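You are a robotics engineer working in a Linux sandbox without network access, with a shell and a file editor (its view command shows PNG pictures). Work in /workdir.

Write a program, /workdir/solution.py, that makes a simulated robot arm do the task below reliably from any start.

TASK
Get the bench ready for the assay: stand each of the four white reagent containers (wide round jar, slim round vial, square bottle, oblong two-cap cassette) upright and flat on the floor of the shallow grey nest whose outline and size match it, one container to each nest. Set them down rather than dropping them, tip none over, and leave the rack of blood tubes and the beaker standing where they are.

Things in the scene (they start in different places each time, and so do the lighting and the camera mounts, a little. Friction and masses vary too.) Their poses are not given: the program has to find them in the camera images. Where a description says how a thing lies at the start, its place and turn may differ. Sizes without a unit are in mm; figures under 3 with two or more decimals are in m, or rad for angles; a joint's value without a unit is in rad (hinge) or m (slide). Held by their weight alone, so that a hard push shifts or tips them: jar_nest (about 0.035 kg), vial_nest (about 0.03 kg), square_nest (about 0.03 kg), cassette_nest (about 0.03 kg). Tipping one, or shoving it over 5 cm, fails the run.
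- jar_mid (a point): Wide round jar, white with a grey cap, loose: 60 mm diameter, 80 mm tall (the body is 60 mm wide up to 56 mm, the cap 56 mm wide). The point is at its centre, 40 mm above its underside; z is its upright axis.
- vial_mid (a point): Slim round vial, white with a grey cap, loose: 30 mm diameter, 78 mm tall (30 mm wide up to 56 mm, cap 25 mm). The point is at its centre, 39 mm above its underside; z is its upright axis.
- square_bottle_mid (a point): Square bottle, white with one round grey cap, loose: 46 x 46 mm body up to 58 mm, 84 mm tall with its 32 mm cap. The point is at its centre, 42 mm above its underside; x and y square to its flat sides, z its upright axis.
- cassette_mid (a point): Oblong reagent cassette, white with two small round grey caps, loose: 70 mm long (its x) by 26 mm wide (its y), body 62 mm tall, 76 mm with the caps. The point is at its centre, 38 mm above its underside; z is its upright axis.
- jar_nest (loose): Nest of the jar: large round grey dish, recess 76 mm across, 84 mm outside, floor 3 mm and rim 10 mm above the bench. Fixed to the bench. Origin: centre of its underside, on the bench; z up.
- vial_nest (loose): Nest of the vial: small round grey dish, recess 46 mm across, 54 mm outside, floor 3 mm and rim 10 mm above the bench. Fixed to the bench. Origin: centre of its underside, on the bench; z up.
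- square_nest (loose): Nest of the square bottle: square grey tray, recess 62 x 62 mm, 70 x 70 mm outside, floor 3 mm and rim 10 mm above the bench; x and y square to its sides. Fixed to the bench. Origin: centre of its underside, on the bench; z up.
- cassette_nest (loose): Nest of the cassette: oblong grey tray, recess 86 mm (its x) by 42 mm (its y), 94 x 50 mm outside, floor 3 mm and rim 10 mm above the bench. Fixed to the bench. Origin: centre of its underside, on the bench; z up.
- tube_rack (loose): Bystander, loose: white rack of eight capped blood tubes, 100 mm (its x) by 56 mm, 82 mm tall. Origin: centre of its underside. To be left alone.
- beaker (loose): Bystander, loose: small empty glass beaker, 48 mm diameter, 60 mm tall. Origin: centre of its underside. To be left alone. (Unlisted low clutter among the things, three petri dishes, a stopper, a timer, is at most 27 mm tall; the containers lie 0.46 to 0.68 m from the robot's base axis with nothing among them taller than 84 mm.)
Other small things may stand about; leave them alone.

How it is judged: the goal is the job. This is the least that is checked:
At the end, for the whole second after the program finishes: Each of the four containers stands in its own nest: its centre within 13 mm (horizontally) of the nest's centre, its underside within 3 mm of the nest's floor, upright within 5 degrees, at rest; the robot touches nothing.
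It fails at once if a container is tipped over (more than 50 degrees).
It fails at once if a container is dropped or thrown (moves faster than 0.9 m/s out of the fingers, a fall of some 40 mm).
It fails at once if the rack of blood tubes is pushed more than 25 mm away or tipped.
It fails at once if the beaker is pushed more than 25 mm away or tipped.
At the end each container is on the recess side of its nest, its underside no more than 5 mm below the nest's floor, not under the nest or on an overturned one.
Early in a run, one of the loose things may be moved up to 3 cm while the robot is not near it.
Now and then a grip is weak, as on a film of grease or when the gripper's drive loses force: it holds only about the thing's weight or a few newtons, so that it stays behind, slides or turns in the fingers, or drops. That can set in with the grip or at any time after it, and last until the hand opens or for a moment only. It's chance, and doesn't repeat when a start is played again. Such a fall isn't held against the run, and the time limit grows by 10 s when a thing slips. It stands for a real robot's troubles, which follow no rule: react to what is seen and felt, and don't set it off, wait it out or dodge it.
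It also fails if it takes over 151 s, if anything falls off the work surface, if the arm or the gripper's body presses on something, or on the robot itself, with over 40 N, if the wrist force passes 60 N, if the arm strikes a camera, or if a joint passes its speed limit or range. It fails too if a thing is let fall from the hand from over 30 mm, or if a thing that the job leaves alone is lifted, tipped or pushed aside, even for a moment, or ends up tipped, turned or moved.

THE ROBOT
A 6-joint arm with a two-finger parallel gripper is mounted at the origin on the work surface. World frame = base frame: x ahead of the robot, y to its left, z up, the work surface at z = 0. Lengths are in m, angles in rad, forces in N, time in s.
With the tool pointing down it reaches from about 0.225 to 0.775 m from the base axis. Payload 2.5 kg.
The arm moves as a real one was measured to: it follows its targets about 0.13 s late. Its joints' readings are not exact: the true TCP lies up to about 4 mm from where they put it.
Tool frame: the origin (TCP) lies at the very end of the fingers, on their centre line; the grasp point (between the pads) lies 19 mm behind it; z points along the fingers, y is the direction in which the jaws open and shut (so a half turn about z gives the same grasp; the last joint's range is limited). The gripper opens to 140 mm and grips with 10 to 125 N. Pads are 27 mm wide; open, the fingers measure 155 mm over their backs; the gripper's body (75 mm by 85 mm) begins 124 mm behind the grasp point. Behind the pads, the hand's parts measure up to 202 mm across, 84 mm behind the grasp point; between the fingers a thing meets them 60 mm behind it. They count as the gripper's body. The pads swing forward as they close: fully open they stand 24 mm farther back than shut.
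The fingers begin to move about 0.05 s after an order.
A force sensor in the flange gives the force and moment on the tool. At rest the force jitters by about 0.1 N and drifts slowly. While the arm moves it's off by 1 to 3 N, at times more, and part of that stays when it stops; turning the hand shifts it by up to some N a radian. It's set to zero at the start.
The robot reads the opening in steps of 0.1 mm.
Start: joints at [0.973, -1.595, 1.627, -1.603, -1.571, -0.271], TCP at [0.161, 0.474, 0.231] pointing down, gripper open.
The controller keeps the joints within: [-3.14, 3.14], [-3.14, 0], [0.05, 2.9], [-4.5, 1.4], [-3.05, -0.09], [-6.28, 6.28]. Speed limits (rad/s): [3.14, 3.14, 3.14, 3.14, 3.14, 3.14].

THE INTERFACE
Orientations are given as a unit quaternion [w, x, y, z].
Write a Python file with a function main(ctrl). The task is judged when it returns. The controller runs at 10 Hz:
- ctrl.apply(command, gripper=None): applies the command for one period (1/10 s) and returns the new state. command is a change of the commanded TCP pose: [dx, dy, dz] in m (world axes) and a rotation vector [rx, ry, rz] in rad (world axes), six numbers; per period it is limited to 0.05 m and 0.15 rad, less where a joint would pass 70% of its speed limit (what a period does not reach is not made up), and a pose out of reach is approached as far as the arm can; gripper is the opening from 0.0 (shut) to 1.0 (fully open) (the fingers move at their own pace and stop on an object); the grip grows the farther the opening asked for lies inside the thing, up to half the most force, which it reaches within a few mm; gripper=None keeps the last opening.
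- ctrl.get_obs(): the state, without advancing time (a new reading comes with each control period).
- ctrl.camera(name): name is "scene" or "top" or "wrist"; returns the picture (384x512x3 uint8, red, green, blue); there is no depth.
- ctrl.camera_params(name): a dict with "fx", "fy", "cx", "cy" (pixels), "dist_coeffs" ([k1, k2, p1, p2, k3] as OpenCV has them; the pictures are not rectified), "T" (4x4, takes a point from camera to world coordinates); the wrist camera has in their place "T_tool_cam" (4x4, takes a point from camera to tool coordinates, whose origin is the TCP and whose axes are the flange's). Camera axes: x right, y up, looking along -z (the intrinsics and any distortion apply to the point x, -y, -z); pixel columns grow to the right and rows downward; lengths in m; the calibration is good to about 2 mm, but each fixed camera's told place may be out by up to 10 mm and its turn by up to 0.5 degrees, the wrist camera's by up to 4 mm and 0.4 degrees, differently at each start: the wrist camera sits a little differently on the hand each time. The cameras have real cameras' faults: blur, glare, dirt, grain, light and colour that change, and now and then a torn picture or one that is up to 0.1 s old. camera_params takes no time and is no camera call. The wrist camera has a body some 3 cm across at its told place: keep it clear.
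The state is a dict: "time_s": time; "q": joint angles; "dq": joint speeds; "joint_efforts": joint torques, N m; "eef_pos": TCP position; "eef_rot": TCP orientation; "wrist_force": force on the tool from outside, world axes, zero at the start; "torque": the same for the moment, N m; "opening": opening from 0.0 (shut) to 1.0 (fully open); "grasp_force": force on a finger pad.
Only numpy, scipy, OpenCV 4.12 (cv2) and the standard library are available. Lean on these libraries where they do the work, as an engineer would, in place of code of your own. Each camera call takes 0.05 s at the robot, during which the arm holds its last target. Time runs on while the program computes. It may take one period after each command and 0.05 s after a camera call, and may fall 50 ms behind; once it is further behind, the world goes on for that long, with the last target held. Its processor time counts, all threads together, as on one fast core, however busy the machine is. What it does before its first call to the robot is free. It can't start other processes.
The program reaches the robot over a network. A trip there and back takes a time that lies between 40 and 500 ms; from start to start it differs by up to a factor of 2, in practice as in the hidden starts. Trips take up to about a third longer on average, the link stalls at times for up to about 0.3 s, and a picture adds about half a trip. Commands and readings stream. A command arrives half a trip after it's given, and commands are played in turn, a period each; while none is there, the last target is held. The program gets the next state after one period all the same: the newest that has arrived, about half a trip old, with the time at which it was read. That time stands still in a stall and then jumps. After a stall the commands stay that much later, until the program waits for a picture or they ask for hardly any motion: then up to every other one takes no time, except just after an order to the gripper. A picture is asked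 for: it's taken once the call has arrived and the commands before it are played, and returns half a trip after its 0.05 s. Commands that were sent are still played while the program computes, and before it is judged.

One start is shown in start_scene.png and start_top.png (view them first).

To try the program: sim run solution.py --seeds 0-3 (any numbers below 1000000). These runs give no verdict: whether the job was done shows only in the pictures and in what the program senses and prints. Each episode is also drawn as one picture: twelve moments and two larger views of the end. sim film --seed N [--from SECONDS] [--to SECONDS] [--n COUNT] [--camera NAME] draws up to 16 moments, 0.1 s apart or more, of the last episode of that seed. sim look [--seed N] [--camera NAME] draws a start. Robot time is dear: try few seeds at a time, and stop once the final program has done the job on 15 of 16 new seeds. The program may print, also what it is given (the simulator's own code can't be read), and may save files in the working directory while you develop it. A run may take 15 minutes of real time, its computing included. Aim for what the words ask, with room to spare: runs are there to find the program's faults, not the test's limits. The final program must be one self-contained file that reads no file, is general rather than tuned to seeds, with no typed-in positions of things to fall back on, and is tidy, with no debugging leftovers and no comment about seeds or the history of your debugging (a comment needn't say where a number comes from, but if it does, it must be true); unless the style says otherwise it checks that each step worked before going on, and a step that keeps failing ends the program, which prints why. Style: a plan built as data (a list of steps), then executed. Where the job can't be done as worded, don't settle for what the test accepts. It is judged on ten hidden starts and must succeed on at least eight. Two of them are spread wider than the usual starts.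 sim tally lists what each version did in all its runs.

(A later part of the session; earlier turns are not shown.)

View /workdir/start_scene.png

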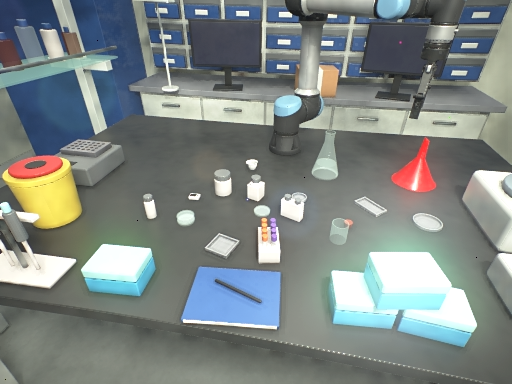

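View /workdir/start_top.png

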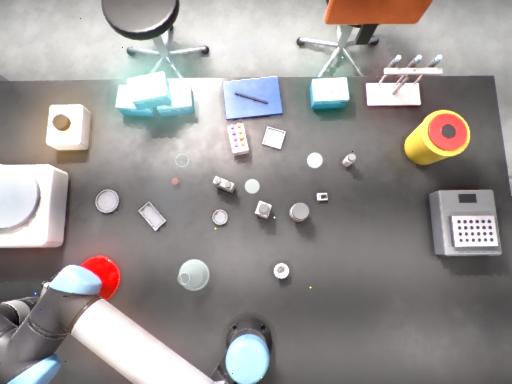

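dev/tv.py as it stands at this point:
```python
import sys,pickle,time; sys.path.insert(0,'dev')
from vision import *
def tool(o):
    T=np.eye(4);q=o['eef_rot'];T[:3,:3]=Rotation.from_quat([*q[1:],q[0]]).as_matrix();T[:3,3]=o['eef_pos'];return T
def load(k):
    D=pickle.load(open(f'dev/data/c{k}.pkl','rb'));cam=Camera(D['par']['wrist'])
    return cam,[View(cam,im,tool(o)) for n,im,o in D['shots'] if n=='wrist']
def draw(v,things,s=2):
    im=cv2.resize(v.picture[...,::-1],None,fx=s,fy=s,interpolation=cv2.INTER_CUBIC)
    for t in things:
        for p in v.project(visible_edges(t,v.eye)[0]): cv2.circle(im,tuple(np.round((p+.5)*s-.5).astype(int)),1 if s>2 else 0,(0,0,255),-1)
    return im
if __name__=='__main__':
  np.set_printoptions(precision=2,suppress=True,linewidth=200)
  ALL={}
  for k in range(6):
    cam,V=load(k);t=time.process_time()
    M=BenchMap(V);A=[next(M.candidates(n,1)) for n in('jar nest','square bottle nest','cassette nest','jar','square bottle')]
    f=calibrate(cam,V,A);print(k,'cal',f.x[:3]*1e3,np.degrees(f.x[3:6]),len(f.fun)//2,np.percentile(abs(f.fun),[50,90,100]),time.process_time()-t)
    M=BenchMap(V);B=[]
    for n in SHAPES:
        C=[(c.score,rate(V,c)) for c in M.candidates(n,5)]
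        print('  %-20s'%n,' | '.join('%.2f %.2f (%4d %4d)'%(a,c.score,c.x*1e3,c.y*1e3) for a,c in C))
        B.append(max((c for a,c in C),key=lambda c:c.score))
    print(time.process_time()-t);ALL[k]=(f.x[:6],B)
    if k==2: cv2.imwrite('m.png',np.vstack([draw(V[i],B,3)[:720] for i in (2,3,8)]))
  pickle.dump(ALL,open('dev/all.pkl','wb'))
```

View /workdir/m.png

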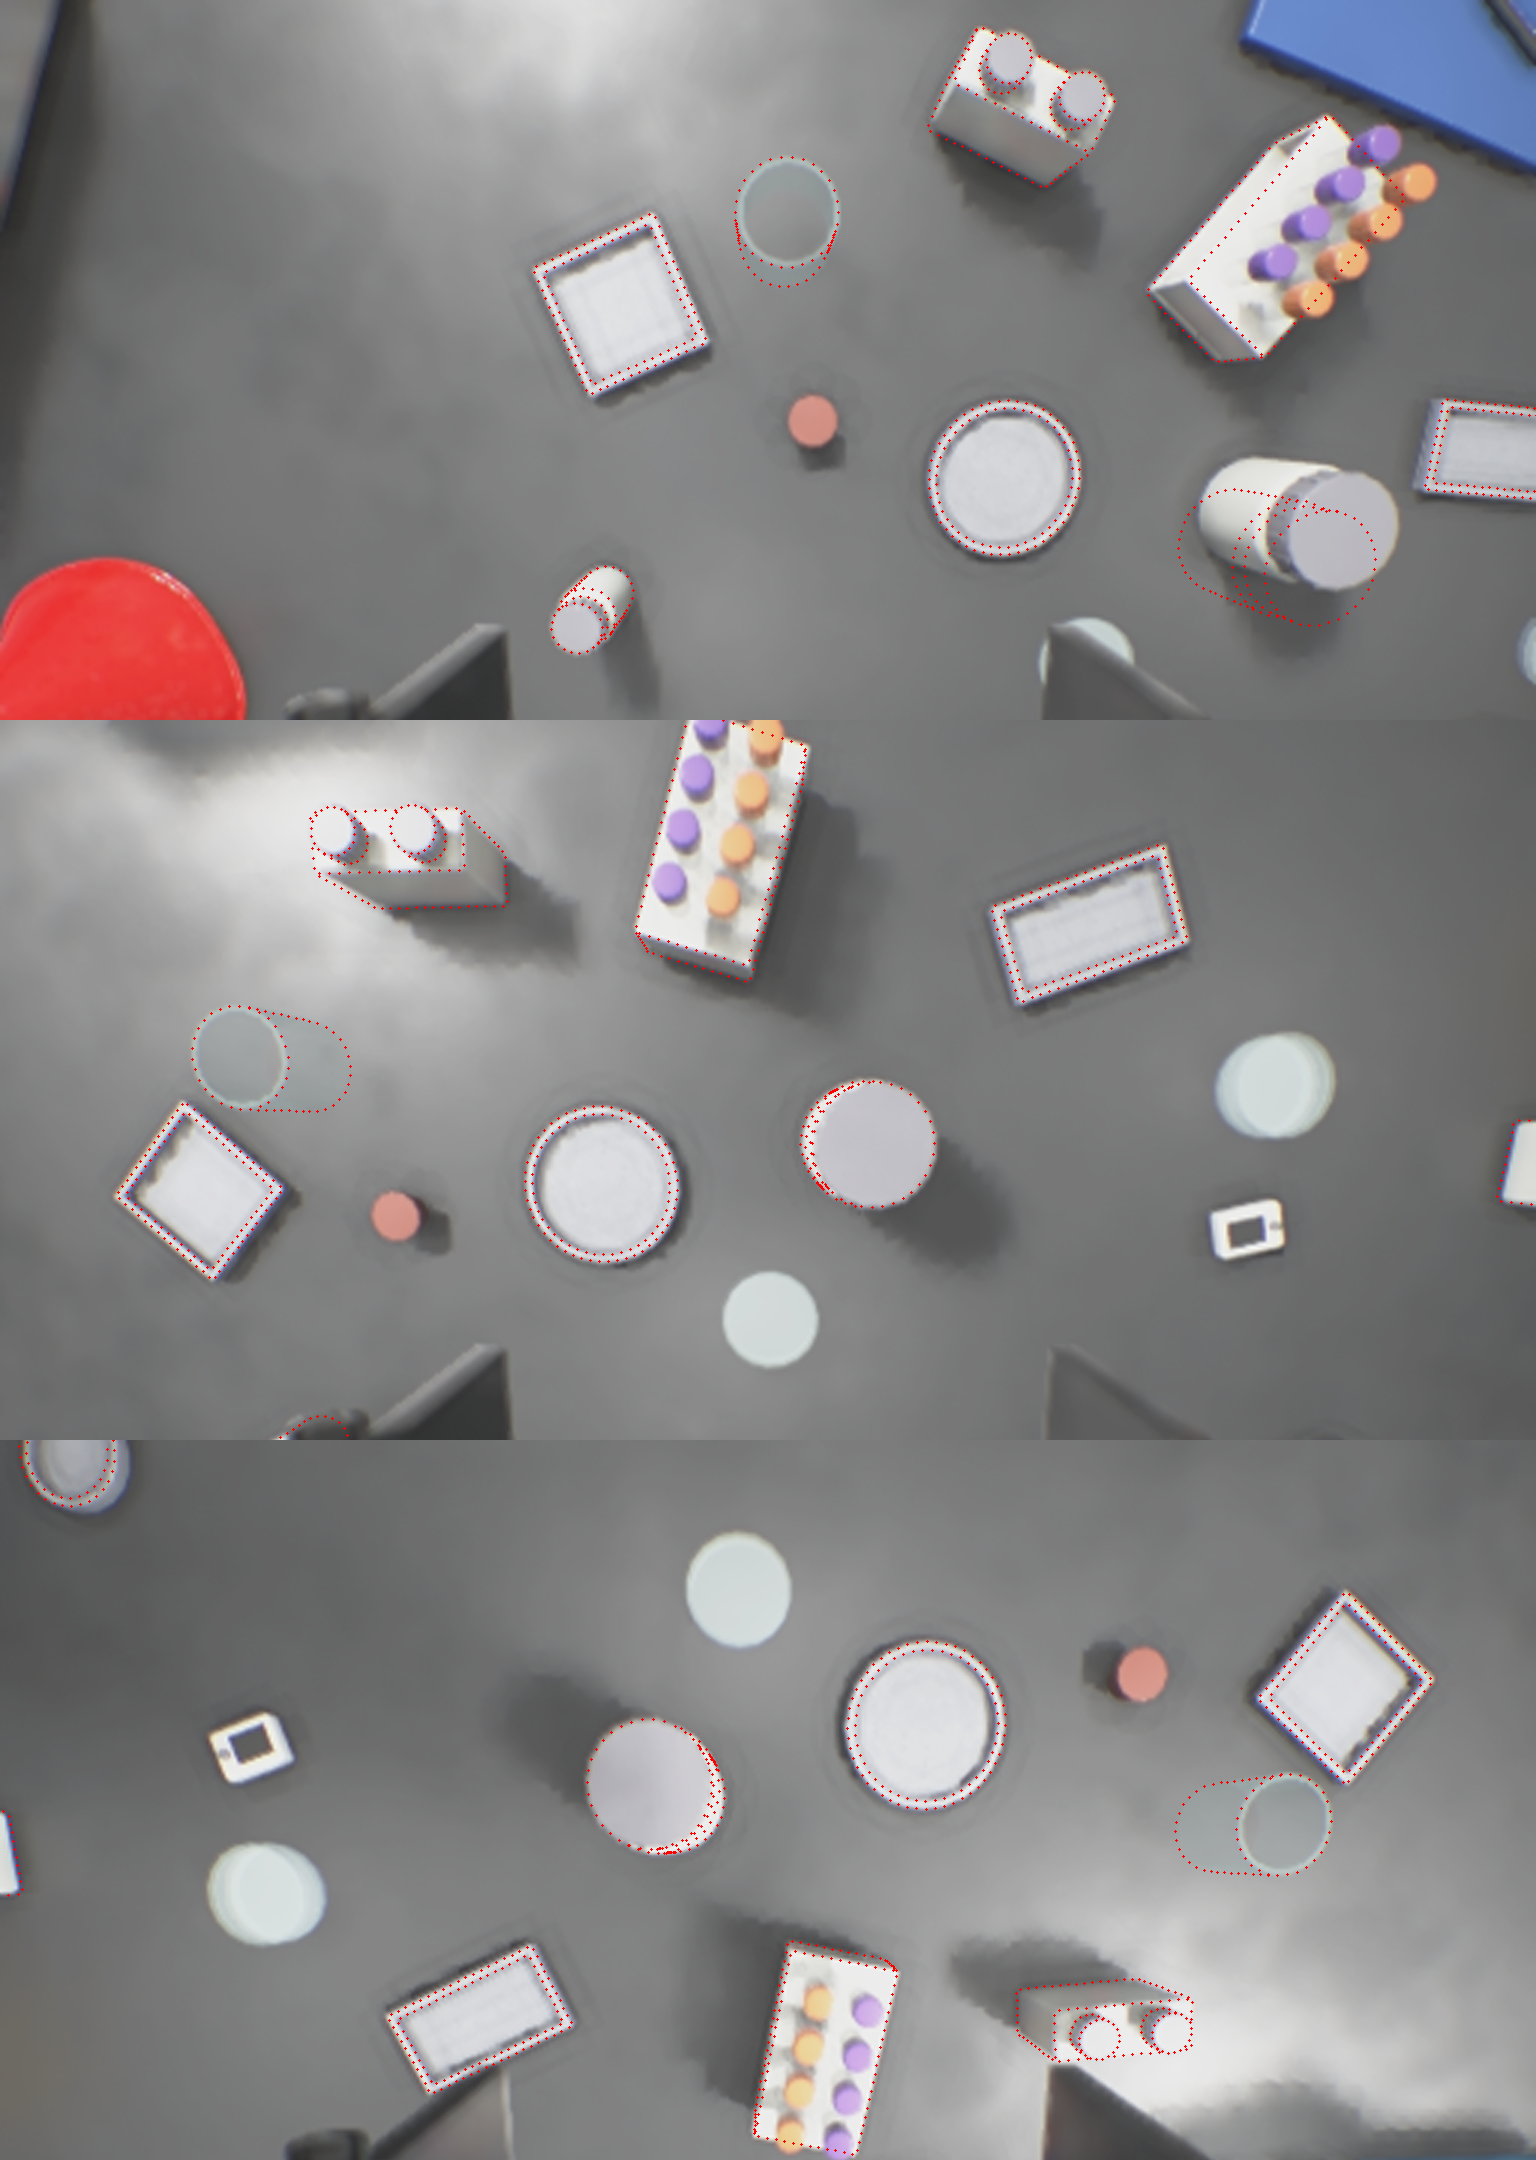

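```bash
cd /workdir; cat > dev/dims.py <<'E'
import sys; sys.path.insert(0,'dev')
from tv import *
ALL=pickle.load(open('dev/all.pkl','rb'));S=[]
for k in range(1,6):
    cam,V=load(k);cam.correct(ALL[k][0]);S.append((V,{t.name:t for t in ALL[k][1]}))
def ev(n): return np.mean([rate(V,B[n]).score for V,B in S])
def scan(n,idx,f,vals):
    base=SHAPES[n];out=[]
    for v in vals:
        P=list(base.parts)
        for i in idx: P[i]=replace(P[i],**{f:v*1e-3*(np.sign(P[i].x) if f=='x' else 1)})
        SHAPES[n]=replace(base,parts=tuple(P));out.append((ev(n),v,SHAPES[n]))
    SHAPES[n]=max(out,key=lambda o:o[0])[2];print(n,f,[(v,round(s,3)) for s,v,_ in out])
scan('jar',[1],'bottom',[58,60,62,64,66,68]);scan('vial',[1],'bottom',[60,62,64,66,68]);scan('square bottle',[1],'bottom',[62,64,66,68,70,72])
scan('cassette',[1,2],'length',[17,18,19,20,21,22]);scan('cassette',[1,2],'x',[16,17,18,19,20]);scan('cassette',[1,2],'bottom',[62,64,66,68])
scan('rack',[0],'top',[42,44,46,48,50])
E
python3 dev/dims.py
```

```text
jar bottom [(58, np.float64(0.563)), (60, np.float64(0.594)), (62, np.float64(0.607)), (64, np.float64(0.603)), (66, np.float64(0.583)), (68, np.float64(0.564))]
vial bottom [(60, np.float64(0.536)), (62, np.float64(0.548)), (64, np.float64(0.554)), (66, np.float64(0.55)), (68, np.float64(0.539))]
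square bottle bottom [(62, np.float64(0.542)), (64, np.float64(0.55)), (66, np.float64(0.558)), (68, np.float64(0.562)), (70, np.float64(0.56)), (72, np.float64(0.555))]
cassette length [(17, np.float64(0.473)), (18, np.float64(0.491)), (19, np.float64(0.505)), (20, np.float64(0.511)), (21, np.float64(0.512)), (22, np.float64(0.499))]
cassette x [(16, np.float64(0.469)), (17, np.float64(0.499)), (18, np.float64(0.512)), (19, np.float64(0.498)), (20, np.float64(0.474))]
cassette bottom [(62, np.float64(0.507)), (64, np.float64(0.512)), (66, np.float64(0.505)), (68, np.float64(0.488))]
rack top [(42, np.float64(0.661)), (44, np.float64(0.649)), (46, np.float64(0.63)), (48, np.float64(0.608)), (50, np.float64(0.576))]
```

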